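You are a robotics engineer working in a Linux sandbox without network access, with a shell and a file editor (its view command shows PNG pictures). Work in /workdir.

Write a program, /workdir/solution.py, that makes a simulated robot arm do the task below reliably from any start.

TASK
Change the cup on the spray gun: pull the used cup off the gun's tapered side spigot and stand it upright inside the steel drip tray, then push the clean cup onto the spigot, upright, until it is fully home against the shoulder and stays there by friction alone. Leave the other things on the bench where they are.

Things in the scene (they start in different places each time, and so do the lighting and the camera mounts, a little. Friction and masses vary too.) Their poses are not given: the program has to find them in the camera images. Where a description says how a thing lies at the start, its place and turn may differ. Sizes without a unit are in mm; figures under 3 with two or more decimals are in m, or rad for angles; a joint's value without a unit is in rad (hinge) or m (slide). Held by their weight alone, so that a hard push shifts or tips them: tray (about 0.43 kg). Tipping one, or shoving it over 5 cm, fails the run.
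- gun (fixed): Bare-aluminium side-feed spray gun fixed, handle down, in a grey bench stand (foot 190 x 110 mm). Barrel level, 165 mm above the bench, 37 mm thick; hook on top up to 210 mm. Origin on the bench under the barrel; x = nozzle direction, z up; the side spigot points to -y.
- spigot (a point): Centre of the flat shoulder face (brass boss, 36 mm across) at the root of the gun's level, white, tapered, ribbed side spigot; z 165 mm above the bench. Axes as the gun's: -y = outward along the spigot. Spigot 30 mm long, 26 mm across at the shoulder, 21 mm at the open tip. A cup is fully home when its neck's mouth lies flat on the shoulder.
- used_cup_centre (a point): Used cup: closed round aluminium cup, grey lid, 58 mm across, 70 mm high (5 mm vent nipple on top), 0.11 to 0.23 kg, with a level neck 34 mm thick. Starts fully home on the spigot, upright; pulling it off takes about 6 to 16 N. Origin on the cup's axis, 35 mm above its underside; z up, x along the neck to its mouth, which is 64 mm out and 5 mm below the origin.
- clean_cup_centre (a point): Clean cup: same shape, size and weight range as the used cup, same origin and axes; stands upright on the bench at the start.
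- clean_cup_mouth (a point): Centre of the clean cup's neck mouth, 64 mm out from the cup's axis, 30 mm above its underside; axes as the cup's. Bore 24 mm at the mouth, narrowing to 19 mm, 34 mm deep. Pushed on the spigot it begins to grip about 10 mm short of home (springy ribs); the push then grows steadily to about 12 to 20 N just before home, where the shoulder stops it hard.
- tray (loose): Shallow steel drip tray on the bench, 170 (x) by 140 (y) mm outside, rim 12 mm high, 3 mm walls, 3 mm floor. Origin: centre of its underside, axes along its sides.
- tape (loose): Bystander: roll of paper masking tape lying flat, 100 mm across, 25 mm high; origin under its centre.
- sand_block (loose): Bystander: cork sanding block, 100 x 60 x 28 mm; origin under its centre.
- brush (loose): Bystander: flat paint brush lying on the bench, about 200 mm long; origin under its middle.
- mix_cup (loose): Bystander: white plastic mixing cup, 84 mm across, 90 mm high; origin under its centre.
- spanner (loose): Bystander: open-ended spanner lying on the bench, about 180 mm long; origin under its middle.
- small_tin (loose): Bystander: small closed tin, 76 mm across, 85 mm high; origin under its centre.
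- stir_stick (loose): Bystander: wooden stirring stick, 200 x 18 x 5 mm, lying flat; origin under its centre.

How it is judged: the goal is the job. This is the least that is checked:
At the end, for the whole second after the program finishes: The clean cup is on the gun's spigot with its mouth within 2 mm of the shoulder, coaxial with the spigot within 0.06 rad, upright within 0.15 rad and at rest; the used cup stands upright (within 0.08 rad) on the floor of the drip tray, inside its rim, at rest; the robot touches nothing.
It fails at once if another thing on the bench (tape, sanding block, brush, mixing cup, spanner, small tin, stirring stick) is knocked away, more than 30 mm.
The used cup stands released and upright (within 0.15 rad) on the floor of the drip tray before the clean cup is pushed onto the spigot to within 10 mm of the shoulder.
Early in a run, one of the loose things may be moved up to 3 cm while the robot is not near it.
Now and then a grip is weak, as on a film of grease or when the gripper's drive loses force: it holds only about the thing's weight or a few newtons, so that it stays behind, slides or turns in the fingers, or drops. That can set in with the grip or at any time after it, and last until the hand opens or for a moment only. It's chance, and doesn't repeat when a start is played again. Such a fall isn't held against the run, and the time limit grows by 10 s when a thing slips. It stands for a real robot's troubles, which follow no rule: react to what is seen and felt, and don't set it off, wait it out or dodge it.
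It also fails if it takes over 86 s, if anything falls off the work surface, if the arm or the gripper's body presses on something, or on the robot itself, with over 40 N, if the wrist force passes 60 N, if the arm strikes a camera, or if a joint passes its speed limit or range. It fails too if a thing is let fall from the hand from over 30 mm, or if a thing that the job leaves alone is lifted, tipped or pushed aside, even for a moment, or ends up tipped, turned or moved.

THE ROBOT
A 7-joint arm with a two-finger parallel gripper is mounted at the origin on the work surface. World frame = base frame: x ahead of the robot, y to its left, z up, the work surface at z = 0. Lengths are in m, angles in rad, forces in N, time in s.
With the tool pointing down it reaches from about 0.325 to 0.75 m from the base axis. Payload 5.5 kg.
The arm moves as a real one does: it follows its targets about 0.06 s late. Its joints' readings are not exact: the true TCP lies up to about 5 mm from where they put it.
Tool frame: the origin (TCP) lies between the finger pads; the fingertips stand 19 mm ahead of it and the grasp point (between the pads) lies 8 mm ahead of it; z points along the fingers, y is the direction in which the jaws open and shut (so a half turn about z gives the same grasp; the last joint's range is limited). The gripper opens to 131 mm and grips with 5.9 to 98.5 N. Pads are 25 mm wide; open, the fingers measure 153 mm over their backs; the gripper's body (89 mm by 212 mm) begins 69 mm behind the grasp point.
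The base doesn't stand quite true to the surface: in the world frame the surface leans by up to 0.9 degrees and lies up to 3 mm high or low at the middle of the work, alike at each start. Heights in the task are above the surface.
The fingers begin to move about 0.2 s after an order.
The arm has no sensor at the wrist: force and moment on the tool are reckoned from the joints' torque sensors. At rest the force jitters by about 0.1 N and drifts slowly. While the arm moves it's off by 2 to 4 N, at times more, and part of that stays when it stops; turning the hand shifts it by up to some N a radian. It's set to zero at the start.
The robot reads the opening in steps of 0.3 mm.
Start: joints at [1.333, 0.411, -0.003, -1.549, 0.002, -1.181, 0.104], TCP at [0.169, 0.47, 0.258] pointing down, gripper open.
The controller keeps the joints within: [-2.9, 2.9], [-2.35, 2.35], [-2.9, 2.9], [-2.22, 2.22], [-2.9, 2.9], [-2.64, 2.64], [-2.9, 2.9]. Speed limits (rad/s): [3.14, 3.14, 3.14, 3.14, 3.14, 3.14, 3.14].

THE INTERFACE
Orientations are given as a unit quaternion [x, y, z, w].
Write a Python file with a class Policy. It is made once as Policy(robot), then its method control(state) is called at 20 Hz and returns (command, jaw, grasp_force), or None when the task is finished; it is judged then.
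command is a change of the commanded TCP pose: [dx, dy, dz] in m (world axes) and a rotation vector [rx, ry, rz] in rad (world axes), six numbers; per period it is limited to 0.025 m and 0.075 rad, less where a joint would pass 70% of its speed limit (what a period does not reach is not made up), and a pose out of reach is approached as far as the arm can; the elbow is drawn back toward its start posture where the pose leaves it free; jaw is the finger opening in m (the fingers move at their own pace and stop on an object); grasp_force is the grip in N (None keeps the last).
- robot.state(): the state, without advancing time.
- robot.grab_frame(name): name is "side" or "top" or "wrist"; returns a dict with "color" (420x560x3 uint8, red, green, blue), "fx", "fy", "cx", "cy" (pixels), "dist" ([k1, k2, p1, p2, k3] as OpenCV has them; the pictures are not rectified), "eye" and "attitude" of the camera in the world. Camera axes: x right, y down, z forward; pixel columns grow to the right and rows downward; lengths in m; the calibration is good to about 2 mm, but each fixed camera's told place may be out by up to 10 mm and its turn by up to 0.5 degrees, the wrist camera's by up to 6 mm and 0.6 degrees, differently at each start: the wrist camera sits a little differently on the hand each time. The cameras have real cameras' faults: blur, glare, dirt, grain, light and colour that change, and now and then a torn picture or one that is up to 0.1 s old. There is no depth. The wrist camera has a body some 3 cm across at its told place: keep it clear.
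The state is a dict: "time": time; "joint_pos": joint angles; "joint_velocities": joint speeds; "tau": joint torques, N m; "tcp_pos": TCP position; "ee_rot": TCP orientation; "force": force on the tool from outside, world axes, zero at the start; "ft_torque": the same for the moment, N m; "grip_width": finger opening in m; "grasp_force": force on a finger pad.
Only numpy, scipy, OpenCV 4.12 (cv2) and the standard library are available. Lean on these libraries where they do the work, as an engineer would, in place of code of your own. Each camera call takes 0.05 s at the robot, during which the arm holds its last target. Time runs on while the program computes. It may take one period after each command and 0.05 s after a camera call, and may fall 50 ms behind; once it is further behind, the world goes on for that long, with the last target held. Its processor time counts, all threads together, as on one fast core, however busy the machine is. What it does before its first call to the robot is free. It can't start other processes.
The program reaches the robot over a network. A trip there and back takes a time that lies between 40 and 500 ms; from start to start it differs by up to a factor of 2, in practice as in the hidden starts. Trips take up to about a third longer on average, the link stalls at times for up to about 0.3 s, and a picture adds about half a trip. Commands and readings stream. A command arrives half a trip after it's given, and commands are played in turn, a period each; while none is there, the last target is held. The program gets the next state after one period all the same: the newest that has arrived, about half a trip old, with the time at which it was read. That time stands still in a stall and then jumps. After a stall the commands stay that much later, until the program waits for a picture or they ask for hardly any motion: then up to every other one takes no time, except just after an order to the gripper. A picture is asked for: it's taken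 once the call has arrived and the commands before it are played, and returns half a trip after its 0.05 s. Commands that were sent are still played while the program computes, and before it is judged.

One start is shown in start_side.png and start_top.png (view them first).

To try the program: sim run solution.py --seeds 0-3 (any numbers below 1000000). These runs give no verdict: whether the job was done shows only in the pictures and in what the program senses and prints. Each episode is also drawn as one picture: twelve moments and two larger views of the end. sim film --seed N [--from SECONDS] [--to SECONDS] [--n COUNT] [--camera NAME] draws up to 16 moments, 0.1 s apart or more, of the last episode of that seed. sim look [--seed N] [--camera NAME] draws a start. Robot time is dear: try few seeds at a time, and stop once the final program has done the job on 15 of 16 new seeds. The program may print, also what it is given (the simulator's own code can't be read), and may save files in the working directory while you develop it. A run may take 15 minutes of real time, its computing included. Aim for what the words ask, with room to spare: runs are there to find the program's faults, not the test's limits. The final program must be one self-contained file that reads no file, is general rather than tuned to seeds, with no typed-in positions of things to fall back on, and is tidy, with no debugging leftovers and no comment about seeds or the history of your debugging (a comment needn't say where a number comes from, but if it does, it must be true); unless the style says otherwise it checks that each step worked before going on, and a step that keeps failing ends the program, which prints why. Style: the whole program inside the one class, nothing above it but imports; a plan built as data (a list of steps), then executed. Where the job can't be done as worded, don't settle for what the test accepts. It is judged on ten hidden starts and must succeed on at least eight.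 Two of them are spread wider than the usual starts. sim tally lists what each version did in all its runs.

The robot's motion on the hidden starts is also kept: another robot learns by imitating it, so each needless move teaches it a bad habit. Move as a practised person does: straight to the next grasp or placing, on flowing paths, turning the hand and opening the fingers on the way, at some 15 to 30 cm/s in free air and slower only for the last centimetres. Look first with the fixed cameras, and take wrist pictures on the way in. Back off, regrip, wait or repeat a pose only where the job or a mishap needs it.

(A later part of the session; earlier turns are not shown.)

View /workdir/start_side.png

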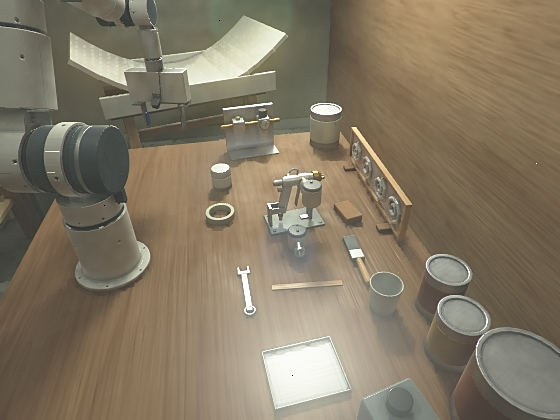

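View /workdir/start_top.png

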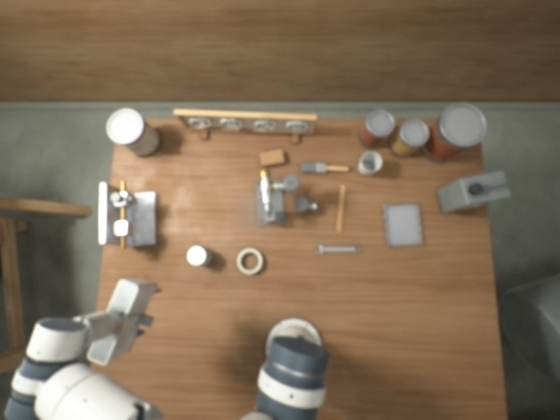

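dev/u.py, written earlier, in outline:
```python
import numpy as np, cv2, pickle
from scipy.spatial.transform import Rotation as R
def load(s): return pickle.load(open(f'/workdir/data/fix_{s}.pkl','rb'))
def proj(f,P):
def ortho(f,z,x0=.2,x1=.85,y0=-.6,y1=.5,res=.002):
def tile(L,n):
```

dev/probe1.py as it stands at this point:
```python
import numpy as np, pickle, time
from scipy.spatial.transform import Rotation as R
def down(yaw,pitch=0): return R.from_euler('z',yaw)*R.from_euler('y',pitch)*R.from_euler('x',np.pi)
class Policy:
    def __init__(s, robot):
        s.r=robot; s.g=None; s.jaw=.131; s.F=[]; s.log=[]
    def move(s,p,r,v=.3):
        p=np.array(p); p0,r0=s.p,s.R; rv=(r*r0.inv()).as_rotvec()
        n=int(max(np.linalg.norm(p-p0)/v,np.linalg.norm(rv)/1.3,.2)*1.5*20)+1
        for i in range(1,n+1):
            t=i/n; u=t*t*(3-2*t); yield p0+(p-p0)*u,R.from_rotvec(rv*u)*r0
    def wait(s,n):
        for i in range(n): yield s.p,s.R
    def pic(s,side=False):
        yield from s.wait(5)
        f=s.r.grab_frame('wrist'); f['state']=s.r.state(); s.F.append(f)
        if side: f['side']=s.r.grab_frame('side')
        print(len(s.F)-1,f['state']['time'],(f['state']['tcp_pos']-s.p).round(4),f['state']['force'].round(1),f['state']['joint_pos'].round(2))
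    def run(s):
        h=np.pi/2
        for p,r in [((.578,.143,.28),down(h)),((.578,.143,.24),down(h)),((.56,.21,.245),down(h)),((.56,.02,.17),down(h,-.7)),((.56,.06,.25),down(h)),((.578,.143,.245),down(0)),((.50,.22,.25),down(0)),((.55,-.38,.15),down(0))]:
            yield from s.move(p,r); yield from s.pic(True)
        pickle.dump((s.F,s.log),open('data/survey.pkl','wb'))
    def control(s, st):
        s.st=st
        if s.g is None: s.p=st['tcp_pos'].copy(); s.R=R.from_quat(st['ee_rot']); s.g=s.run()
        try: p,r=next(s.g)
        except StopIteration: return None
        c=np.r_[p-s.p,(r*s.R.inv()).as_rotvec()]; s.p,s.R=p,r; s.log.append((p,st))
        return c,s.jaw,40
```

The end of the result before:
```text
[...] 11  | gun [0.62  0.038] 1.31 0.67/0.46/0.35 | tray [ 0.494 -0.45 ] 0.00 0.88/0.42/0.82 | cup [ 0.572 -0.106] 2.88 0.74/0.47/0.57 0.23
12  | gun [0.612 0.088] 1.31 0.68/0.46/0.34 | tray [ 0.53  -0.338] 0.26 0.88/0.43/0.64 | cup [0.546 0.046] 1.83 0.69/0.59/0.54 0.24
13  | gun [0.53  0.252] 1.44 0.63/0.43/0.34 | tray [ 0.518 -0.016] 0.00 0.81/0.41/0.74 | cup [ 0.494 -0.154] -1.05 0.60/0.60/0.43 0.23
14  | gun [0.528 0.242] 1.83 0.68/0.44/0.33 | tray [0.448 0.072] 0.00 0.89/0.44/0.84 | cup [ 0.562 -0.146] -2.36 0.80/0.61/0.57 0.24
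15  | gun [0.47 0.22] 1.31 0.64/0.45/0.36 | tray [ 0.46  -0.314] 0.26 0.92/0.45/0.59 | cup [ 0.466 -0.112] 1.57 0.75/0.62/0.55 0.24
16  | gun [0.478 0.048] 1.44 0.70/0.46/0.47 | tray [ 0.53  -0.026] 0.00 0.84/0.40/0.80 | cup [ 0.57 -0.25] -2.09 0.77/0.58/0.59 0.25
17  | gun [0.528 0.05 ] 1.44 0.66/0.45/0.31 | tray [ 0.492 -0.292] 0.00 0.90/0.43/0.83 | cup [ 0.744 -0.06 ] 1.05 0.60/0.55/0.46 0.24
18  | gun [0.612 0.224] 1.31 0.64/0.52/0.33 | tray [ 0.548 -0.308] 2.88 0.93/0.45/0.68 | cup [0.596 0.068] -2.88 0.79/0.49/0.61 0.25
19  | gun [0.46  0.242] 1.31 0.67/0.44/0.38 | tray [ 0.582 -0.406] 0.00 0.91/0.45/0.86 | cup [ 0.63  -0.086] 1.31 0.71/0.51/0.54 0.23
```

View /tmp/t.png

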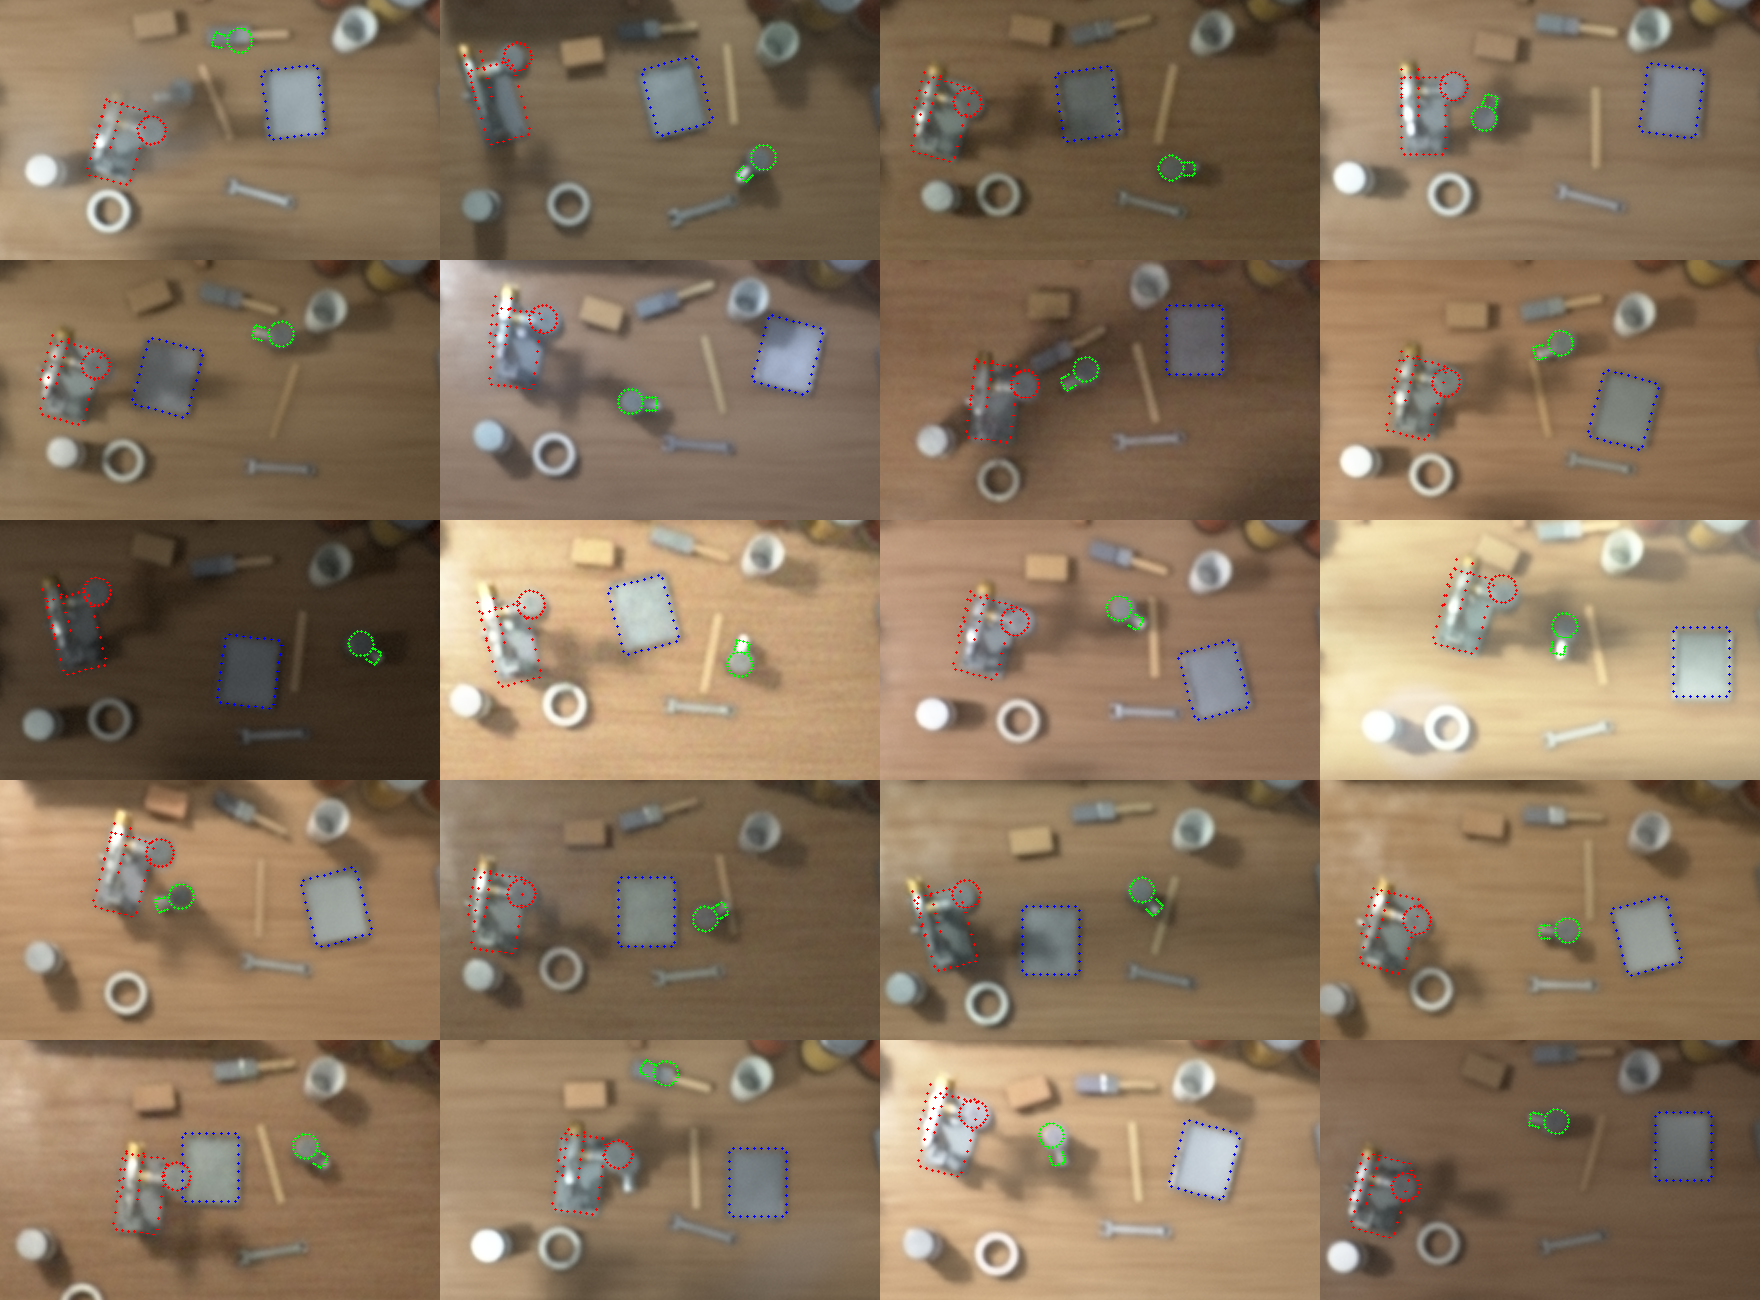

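```bash
cd /workdir; python3 - <<'E'
t=open('dev/probe1.py').read()
a=t.index("        h=np.pi/2"); b=t.index("    def control")
t=t[:a]+'''        h=np.pi/2+.04; ax=np.array([np.cos(h),np.sin(h),0]); lat=np.array([-ax[1],ax[0],0]); up=np.array([0,0,1.])
        c=np.array([.583-.002,.1425-.003,.173-.003])
        def rep(n): print(n,round(s.st['time'],2),'cmd',((s.p-c)@np.array([ax,lat,up]).T*1e3).round(1),'meas',((s.st['tcp_pos']-c)@np.array([ax,lat,up]).T*1e3).round(2),'F',(s.st['force']@np.array([ax,lat,up]).T).round(1),(s.st['ft_torque']@np.array([ax,lat,up]).T).round(2),round(s.st['grip_width'],4),round(s.st['grasp_force'],1),((R.from_quat(s.st['ee_rot'])*s.R.inv()).as_rotvec()*1e3).round(1))
        s.jaw=.085
        yield from s.move(c+.07*up,down(h)); yield from s.pic()
        yield from s.move(c,down(h),.15); yield from s.pic(); rep('open')
        s.jaw=0
        for i in range(8): yield from s.wait(2); rep('close')
        yield from s.pic()
        for d in (lat,-lat,up,-up,0*up):
            yield from s.move(c+d*.0015,down(h)); yield from s.wait(6); rep('off')
        for i,x in enumerate(s.move(c-.045*ax,down(h),.04)):
            yield x
            if i%2: rep('pull')
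        yield from s.pic(); rep('out')
        yield from s.move(c-.015*ax,down(h),.05)
        for i in range(50):
            yield s.p+ax*.0005,s.R
            if i%2: rep('push')
            if s.st['force']@ax<-27: break
        yield from s.pic(); rep('in')
        yield from s.move(s.p-ax*.002,s.R)
        s.jaw=.085
        for i in range(5): yield from s.wait(2); rep('open')
        c=c+.04*up
        yield from s.move(c,down(h)); yield from s.move(c,down(h-1.2)); s.jaw=0; yield from s.wait(12); yield from s.pic(); rep('high')
        for i,x in enumerate(s.move(c-.045*ax,s.R,.04)):
            yield x
            if i%3==0: rep('pull')
        yield from s.pic(True); rep('out')
        pickle.dump((s.F,s.log),open('data/survey2.pkl','wb'))
'''+t[b:].replace(',40',',70')
open('dev/probe2.py','w').write(t)
E
sim run dev/probe2.py --seeds 3; cd dev; python3 -c "
from u import *
F,L=pickle.load(open('../data/survey2.pkl','rb'))
cv2.imwrite('/tmp/w.png',tile([cv2.resize(f['color'][0:300,180:440,::-1],None,fx=2.5,fy=2.5,interpolation=cv2.INTER_CUBIC) for f in F[1:]],3))
"
```

View /tmp/w.png

```text
seed 3: ran (22.37 s)
  peaks (forces smoothed over 0.04 s; joint_speed as a share of its limit): {'wrist_N': 26.76, 'joint_speed': 0.38}
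  printed:
    0 3.0833 [0.0021 0.0036 0.002 ] [-1.4 -1.5 -3.2] [ 0.28  0.62  0.07 -1.24 -0.04 -1.28 -1.26]
    1 4.2917 [0.0018 0.002  0.0016] [-1.6  0.5 -2. ] [ 0.28  0.68  0.07 -1.34 -0.04 -1.12 -1.25]
    open 4.09 cmd [0. 0. 0.] meas [ 2.47 -1.99  1.97] F [ 0.7  1.5 -1.4] [0.1  0.04 0.08] 0.0849 0.0 [ 7.2  0.  -1.2]
    close 4.41 cmd [0. 0. 0.] meas [ 1.87 -1.74  1.54] F [ 0.3  2.2 -2. ] [0.17 0.07 0.1 ] 0.0849 0.0 [ 5.6  0.5 -1.7]
    close 4.49 cmd [0. 0. 0.] meas [ 1.86 -1.61  1.39] F [ 0.3  2.5 -1.8] [0.19 0.07 0.1 ] 0.0849 0.0 [ 5.6  0.8 -1.8]
    close 4.61 cmd [0. 0. 0.] meas [ 1.43 -1.46  1.31] F [ 0.4  2.2 -1.6] [0.16 0.04 0.09] 0.0849 0.0 [ 4.4  1.  -1.9]
    close 4.69 cmd [0. 0. 0.] meas [ 1.36 -1.23  1.09] F [ 0.3  2.4 -1.8] [0.17 0.09 0.11] 0.0769 0.0 [ 3.9  1.5 -1.9]
    close 4.8 cmd [0. 0. 0.] meas [ 1.95 -2.7   1.66] F [-3.1 -1.8 -6.5] [-0.73  1.2   0.03] 0.0573 70.0 [ 3.9 -2.2 -0.7]
    close 4.89 cmd [0. 0. 0.] meas [ 1.9  -2.72  1.72] F [-4.2 -3.3 -8.2] [-1.18  1.48 -0.08] 0.0573 70.0 [ 3.4 -2.7 -0.5]
    close 5.01 cmd [0. 0. 0.] meas [ 1.92 -2.69  1.72] F [-3.5 -3.3 -8.1] [-1.2   1.25 -0.07] 0.0573 70.0 [ 3.6 -2.7 -0.8]
    close 5.1 cmd [0. 0. 0.] meas [ 1.91 -2.73  1.72] F [-3.7 -3.6 -8. ] [-1.24  1.29 -0.08] 0.0573 70.0 [ 3.5 -2.8 -0.8]
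    2 5.5667 [0.0026 0.002  0.0017] [ 3.8 -3.4 -8. ] [ 0.28  0.68  0.08 -1.35 -0.05 -1.11 -1.25]
    off 6.23 cmd [-0.   1.5  0. ] meas [ 1.89 -2.41  1.96] F [-3.5 -7.4 -9.8] [-2.05  1.38 -0.26] 0.0573 70.0 [ 4.  -5.5 -2. ]
    off 6.88 cmd [ 0.  -1.5  0. ] meas [ 1.86 -2.68  2.03] F [-3.  -2.  -9.9] [-0.82  1.32 -0.03] 0.0573 70.0 [ 4.1 -3.3  0.3]
    off 7.52 cmd [0.  0.  1.5] meas [ 1.9  -2.68  2.24] F [ -4.3  -2.2 -11.4] [-0.88  1.63  0.01] 0.0573 70.0 [ 4.  -3.2 -0.4]
    off 8.18 cmd [ 0.   0.  -1.5] meas [ 1.9  -2.77  1.73] F [-3.9 -1.6 -3. ] [-0.75  1.12  0.03] 0.0573 70.0 [ 3.8 -4.1  0.3]
    off 8.82 cmd [0. 0. 0.] meas [ 1.91 -2.83  1.59] F [-4.  -0.5 -2.1] [-0.49  1.14  0.09] 0.0573 70.0 [ 3.8 -3.6  0.5]
    pull 8.91 cmd [-0.4 -0.   0. ] meas [ 1.89 -2.87  1.59] F [-4.  -0.3 -1.9] [-0.47  1.16  0.09] 0.0573 70.0 [ 3.9 -3.7  0.6]
    pull 9.03 cmd [-1.7  0.   0. ] meas [ 1.9  -2.86  1.59] F [-4.  -0.4 -2.2] [-0.45  1.15  0.08] 0.0573 70.0 [ 3.9 -3.6  0.7]
    pull 9.13 cmd [-3.7  0.   0. ] meas [ 1.85 -2.86  1.67] F [-2.3 -0.3 -5.2] [-0.39  0.89  0.1 ] 0.0573 70.0 [ 4.5 -3.6  0.3]
    pull 9.22 cmd [-6.3 -0.   0. ] meas [ 1.85 -2.84  1.66] F [ 1.1 -0.4 -5.7] [-0.49  0.19  0.11] 0.0573 70.0 [ 5.7 -3.6 -0.5]
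    pull 9.32 cmd [-9.4 -0.   0. ] meas [ 1.06 -2.92  1.81] F [ 4.9 -1.5 -7.7] [-0.77 -0.48  0.01] 0.0573 70.0 [ 7.4 -3.7  1.4]
    pull 9.43 cmd [-12.9   0.    0. ] meas [-3.18 -2.78  1.99] F [ 2.9 -1.9 -8.6] [-0.83 -0.05 -0.06] 0.0573 70.0 [ 6.3 -3.   0.3]
    pull 9.53 cmd [-16.6   0.    0. ] meas [-6.65 -2.64  2.13] F [ 2.7 -2.5 -7.4] [-0.88 -0.03 -0.13] 0.0573 70.0 [ 6.  -2.5  1. ]
    pull 9.6 cmd [-20.5  -0.    0. ] meas [-9.31 -2.54  2.3 ] F [ 2.1 -2.4 -7.1] [-0.85  0.04 -0.14] 0.0573 70.0 [ 5.7 -2.1  1.3]
    pull 9.73 cmd [-24.5  -0.    0. ] meas [-13.63  -2.03   2.33] F [ 1.9 -3.4 -6.5] [-1.    0.01 -0.21] 0.0573 70.0 [ 7.3 -0.6  1.2]
    pull 9.82 cmd [-28.4  -0.    0. ] meas [-16.93  -1.74   2.38] F [ 1.8 -3.7 -6.1] [-1.05  0.03 -0.25] 0.0573 70.0 [7.8 0.2 1.6]
    pull 9.93 cmd [-32.1  -0.    0. ] meas [-20.88  -1.51   2.39] F [ 1.6 -2.7 -4.4] [-0.88 -0.03 -0.2 ] 0.0573 70.0 [8.  1.  2.3]
    pull 10.03 cmd [-35.6   0.    0. ] meas [-25.45  -1.19   2.38] F [ 1.8 -1.2 -3.5] [-0.41  0.03 -0.07] 0.0573 70.0 [7.5 1.4 2.3]
    pull 10.13 cmd [-38.7  -0.    0. ] meas [-30.18  -0.44   2.17] F [ 1.   1.2 -2.7] [0.08 0.01 0.06] 0.0573 70.0 [6.4 2.9 1.4]
    pull 10.22 cmd [-41.3  -0.    0. ] meas [-33.27  -1.07   2.29] F [ 0.4  0.9 -2.8] [0.07 0.06 0.06] 0.0573 70.0 [6.7 1.4 0.8]
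    pull 10.32 cmd [-43.3  -0.    0. ] meas [-36.1   -1.36   2.34] F [ 0.1  1.2 -3.3] [0.1  0.09 0.05] 0.0573 70.0 [6.8 0.6 0.3]
    pull 10.42 cmd [-44.6   0.    0. ] meas [-38.75  -1.52   2.35] F [ 0.3  1.9 -3.9] [0.14 0.1  0.08] 0.0573 70.0 [ 6.8  0.2 -0.1]
    pull 10.53 cmd [-45.  -0.   0.] meas [-40.81  -1.68   2.36] F [ 0.5  2.2 -3.4] [0.16 0.07 0.09] 0.0573 70.0 [ 6.9 -0.2 -0.4]
    3 11.0083 [0.0017 0.0029 0.0024] [-1.8  0.6 -3.7] [ 0.2   0.66  0.09 -1.38 -0.05 -1.1  -1.32]
    out 10.78 cmd [-45.  -0.   0.] meas [-42.18  -1.79   2.38] F [ 0.6  2.  -3.8] [0.14 0.09 0.08] 0.0573 70.0 [ 7.  -0.5 -0.4]
    push 11.98 cmd [-14.   0.   0.] meas [-14.48  -2.33   3.32] F [ -2.8  -2.2 -10.5] [-0.63  1.1  -0.17] 0.0573 70.0 [ 7.4 -3.2 -2. ]
    push 12.09 cmd [-13.   0.   0.] meas [-12.27  -2.37   2.92] F [-2.8 -2.3 -9.9] [-0.73  1.04 -0.18] 0.0573 70.0 [ 7.4 -2.6 -1.2]
    push 12.21 cmd [-12.   0.   0.] meas [-11.91  -2.33   2.82] F [-3.  -2.3 -9.4] [-0.73  1.03 -0.18] 0.0573 70.0 [ 7.  -2.1 -2. ]
    push 12.3 cmd [-11.   0.   0.] meas [-10.91  -2.27   2.66] F [-3.2 -2.9 -9.6] [-0.84  1.04 -0.21] 0.0573 70.0 [ 7.  -1.8 -1.8]
    push 12.41 cmd [-10.   0.   0.] meas [-9.67 -2.31  2.6 ] F [-3.8 -3.4 -9.3] [-0.95  1.09 -0.24] 0.0573 70.0 [ 7.  -1.8 -1.5]
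    push 12.51 cmd [-9.  0.  0.] meas [-8.67 -2.33  2.57] F [ -3.5  -3.2 -10.1] [-0.98  1.14 -0.22] 0.0573 70.0 [ 6.9 -1.8 -1.5]
    push 12.61 cmd [-8.  0.  0.] meas [-7.78 -2.34  2.54] F [ -3.5  -3.8 -10.7] [-1.04  1.21 -0.24] 0.0573 70.0 [ 6.8 -1.8 -1.6]
    push 12.7 cmd [-7.  0.  0.] meas [-6.99 -2.33  2.48] F [ -4.1  -3.6 -10.8] [-1.05  1.3  -0.24] 0.0573 70.0 [ 6.6 -1.8 -1.7]
    push 12.8 cmd [-6.  0.  0.] meas [-6.13 -2.4   2.51] F [ -4.3  -3.6 -10.8] [-1.07  1.33 -0.24] 0.0573 70.0 [ 6.5 -1.9 -1.8]
    push 12.9 cmd [-5.  0.  0.] meas [-5.29 -2.43  2.48] F [ -4.1  -3.7 -11.3] [-1.11  1.4  -0.23] 0.0573 70.0 [ 6.2 -2.  -1.9]
    push 12.99 cmd [-4.  0.  0.] meas [-4.48 -2.47  2.49] F [ -4.5  -4.1 -11.8] [-1.15  1.49 -0.24] 0.0573 70.0 [ 6.1 -2.1 -2. ]
    push 13.1 cmd [-3.  0.  0.] meas [-3.56 -2.49  2.46] F [ -4.7  -4.2 -12.1] [-1.21  1.56 -0.23] 0.0573 70.0 [ 5.9 -2.1 -2.1]
    push 13.2 cmd [-2.  0.  0.] meas [-2.75 -2.49  2.44] F [ -5.2  -4.4 -12.1] [-1.23  1.66 -0.24] 0.0573 70.0 [ 5.7 -2.  -2.2]
    push 13.3 cmd [-1.  0.  0.] meas [-1.92 -2.49  2.43] F [ -5.6  -4.4 -12.5] [-1.24  1.76 -0.23] 0.0573 70.0 [ 5.4 -2.  -2.2]
    push 13.41 cmd [0. 0. 0.] meas [-1.07 -2.48  2.4 ] F [ -6.1  -4.7 -12.9] [-1.28  1.87 -0.23] 0.0573 70.0 [ 5.1 -2.  -2.3]
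    push 13.51 cmd [1. 0. 0.] meas [-0.32 -2.49  2.43] F [ -6.3  -4.9 -12.5] [-1.3   1.96 -0.23] 0.0573 70.0 [ 4.8 -1.9 -2.4]
    push 13.58 cmd [2. 0. 0.] meas [ 0.23 -2.51  2.43] F [ -6.6  -5.  -13.1] [-1.32  2.05 -0.21] 0.0573 70.0 [ 4.6 -2.  -2.4]
    push 13.69 cmd [3. 0. 0.] meas [ 1.05 -2.52  2.46] F [ -7.1  -5.3 -12.6] [-1.35  2.14 -0.23] 0.0573 70.0 [ 4.2 -2.  -2.5]
    push 13.79 cmd [4. 0. 0.] meas [ 1.8  -2.48  2.45] F [ -7.8  -5.  -12.5] [-1.36  2.33 -0.2 ] 0.0573 70.0 [ 3.8 -1.9 -2.6]
    push 13.9 cmd [5. 0. 0.] meas [ 1.84 -2.49  2.51] F [-10.2  -5.1 -12.4] [-1.36  2.8  -0.15] 0.0573 70.0 [ 2.4 -1.8 -2.9]
    push 14.01 cmd [6. 0. 0.] meas [ 1.85 -2.46  2.56] F [-12.3  -5.2 -12.2] [-1.39  3.24 -0.14] 0.0573 70.0 [ 1.  -1.6 -3.4]
    push 14.08 cmd [7. 0. 0.] meas [ 1.9  -2.45  2.62] F [-13.6  -5.1 -12.3] [-1.37  3.56 -0.12] 0.0573 70.0 [ 0.1 -1.5 -3.7]
    push 14.18 cmd [8. 0. 0.] meas [ 1.92 -2.44  2.68] F [-15.5  -5.  -12.1] [-1.38  3.96 -0.08] 0.0573 70.0 [-1.1 -1.4 -4.1]
    push 14.28 cmd [9. 0. 0.] meas [ 1.95 -2.39  2.71] F [-17.6  -5.3 -12.1] [-1.39  4.41 -0.05] 0.0573 70.0 [-2.4 -1.1 -4.4]
    push 14.41 cmd [10.  0.  0.] meas [ 1.95 -2.34  2.76] F [-20.3  -5.4 -12.2] [-1.4   4.96 -0.02] 0.0573 70.0 [-4.1 -0.9 -4.9]
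    4 14.9 [ 0.0026 -0.0079  0.0029] [  5.8 -24.  -12.2] [ 0.27  0.67  0.1  -1.35 -0.08 -1.12 -1.22]
    in 14.65 cmd [10.  0.  0.] meas [ 2.02 -2.29  2.83] F [-24.6  -5.1 -12.1] [-1.42  5.94  0.03] 0.0573 70.0 [-7.  -0.5 -5.6]
    open 15.34 cmd [8. 0. 0.] meas [ 2.   -2.29  2.84] F [-24.2  -4.9 -12.1] [-1.38  5.84  0.05] 0.0573 70.0 [-7.  -0.5 -5.7]
    open 15.44 cmd [8. 0. 0.] meas [ 2.01 -2.3   2.83] F [-24.2  -4.8 -12.2] [-1.38  5.83  0.05] 0.0573 70.0 [-7.  -0.5 -5.7]
    open 15.54 cmd [8. 0. 0.] meas [ 1.99 -2.31  2.83] F [-24.2  -4.9 -12.2] [-1.38  5.82  0.05] 0.0573 70.0 [-7.  -0.5 -5.6]
    open 15.63 cmd [8. 0. 0.] meas [ 2.   -2.28  2.82] F [-24.1  -4.9 -12.1] [-1.39  5.83  0.04] 0.0573 70.0 [-7.  -0.5 -5.7]
    open 15.75 cmd [8. 0. 0.] meas [11.24 -1.21  2.74] F [ 3.4  1.9 -3.9] [ 0.26 -0.22 -0.02] 0.0701 0.0 [3.  0.6 2.4]
    5 18.6583 [0.0012 0.0029 0.0016] [  3.2   1.5 -15.4] [ 0.34  0.67 -0.03 -1.26  0.02 -1.21 -0.09]
    high 18.34 cmd [0. 0. 0.] meas [ 3.53 -1.11  0.98] F [ 1.6 -3.  -9.8] [-0.42 -0.16 -0.16] 0.057 69.9 [ 2.3 -3.8 -0.5]
    pull 18.7 cmd [-0.1  0.   0. ] meas [ 2.84 -1.32  1.7 ] F [  1.3  -3.2 -15.6] [-0.47  0.19 -0.18] 0.057 69.8 [ 1.9 -5.1 -0.6]
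    pull 18.87 cmd [-1.7  0.   0. ] meas [ 2.75 -1.4   1.85] F [  1.7  -2.6 -16.1] [-0.31  0.1  -0.14] 0.057 69.8 [ 1.6 -5.3 -0.5]
    pull 19.02 cmd [-4.9 -0.   0. ] meas [ 1.49 -1.51  2.1 ] F [  2.   -2.1 -16.8] [-0.24  0.09 -0.13] 0.057 69.8 [ 2.  -5.9 -0.1]
    pull 19.16 cmd [-9.4 -0.   0. ] meas [-2.03 -1.54  2.31] F [  0.9  -1.3 -15.9] [-0.01  0.26 -0.08] 0.057 69.8 [ 1.3 -6.  -2.3]
    pull 19.31 cmd [-14.7  -0.    0. ] meas [-6.6  -1.73  2.58] F [  0.3  -0.3 -13.3] [ 0.09  0.3  -0.04] 0.057 69.9 [ 1.4 -6.5 -2.1]
    pull 19.47 cmd [-20.5  -0.    0. ] meas [-12.11  -1.84   2.74] F [ -0.2   0.2 -11.4] [ 0.22  0.3  -0.03] 0.057 69.9 [ 1.5 -6.8 -1.4]
    pull 19.61 cmd [-26.5   0.    0. ] meas [-17.51  -1.95   2.91] F [-1.2  0.8 -9.7] [ 0.36  0.32 -0.01] 0.057 69.9 [ 1.4 -7.2 -1.4]
    pull 19.76 cmd [-32.1  -0.    0. ] meas [-23.36  -2.28   3.13] F [-2.7  0.  -4.1] [ 0.19  0.43 -0.05] 0.057 70.0 [ 1.2 -8.  -1.2]
    pull 19.89 cmd [-37.2  -0.    0. ] meas [-28.46  -3.08   3.74] F [-0.8 -1.7 -2.1] [-0.08  0.06 -0.05] 0.057 70.0 [  1.9 -10.2  -1.7]
    pull 20.06 cmd [-41.3  -0.    0. ] meas [-33.95  -2.25   2.82] F [ 0.4 -0.4 -2.1] [ 0.01 -0.01  0.02] 0.057 70.0 [ 1.9 -7.8 -1. ]
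    pull 20.19 cmd [-44.  -0.   0.] meas [-37.75  -2.07   2.59] F [-0.7 -0.2 -1.8] [ 0.01  0.07 -0.03] 0.057 70.0 [ 1.8 -7.3 -0.9]
    pull 20.36 cmd [-45.  -0.   0.] meas [-41.05  -1.95   2.48] F [-0.4  1.  -2.3] [ 0.1   0.06 -0.01] 0.057 70.0 [ 1.8 -7.  -0.9]
    6 20.8167 [0.0017 0.003  0.0024] [-0.8 -0.5 -2.8] [ 0.23  0.63  0.04 -1.31 -0.02 -1.19 -0.14]
    out 20.61 cmd [-45.  -0.   0.] meas [-42.12  -1.89   2.43] F [-0.3  0.5 -2.7] [ 0.11  0.06 -0.01] 0.057 70.0 [ 2.  -6.9  1. ]
seed 3 drawn, picture: /workdir/pics/film_24_3.png
1 run
```

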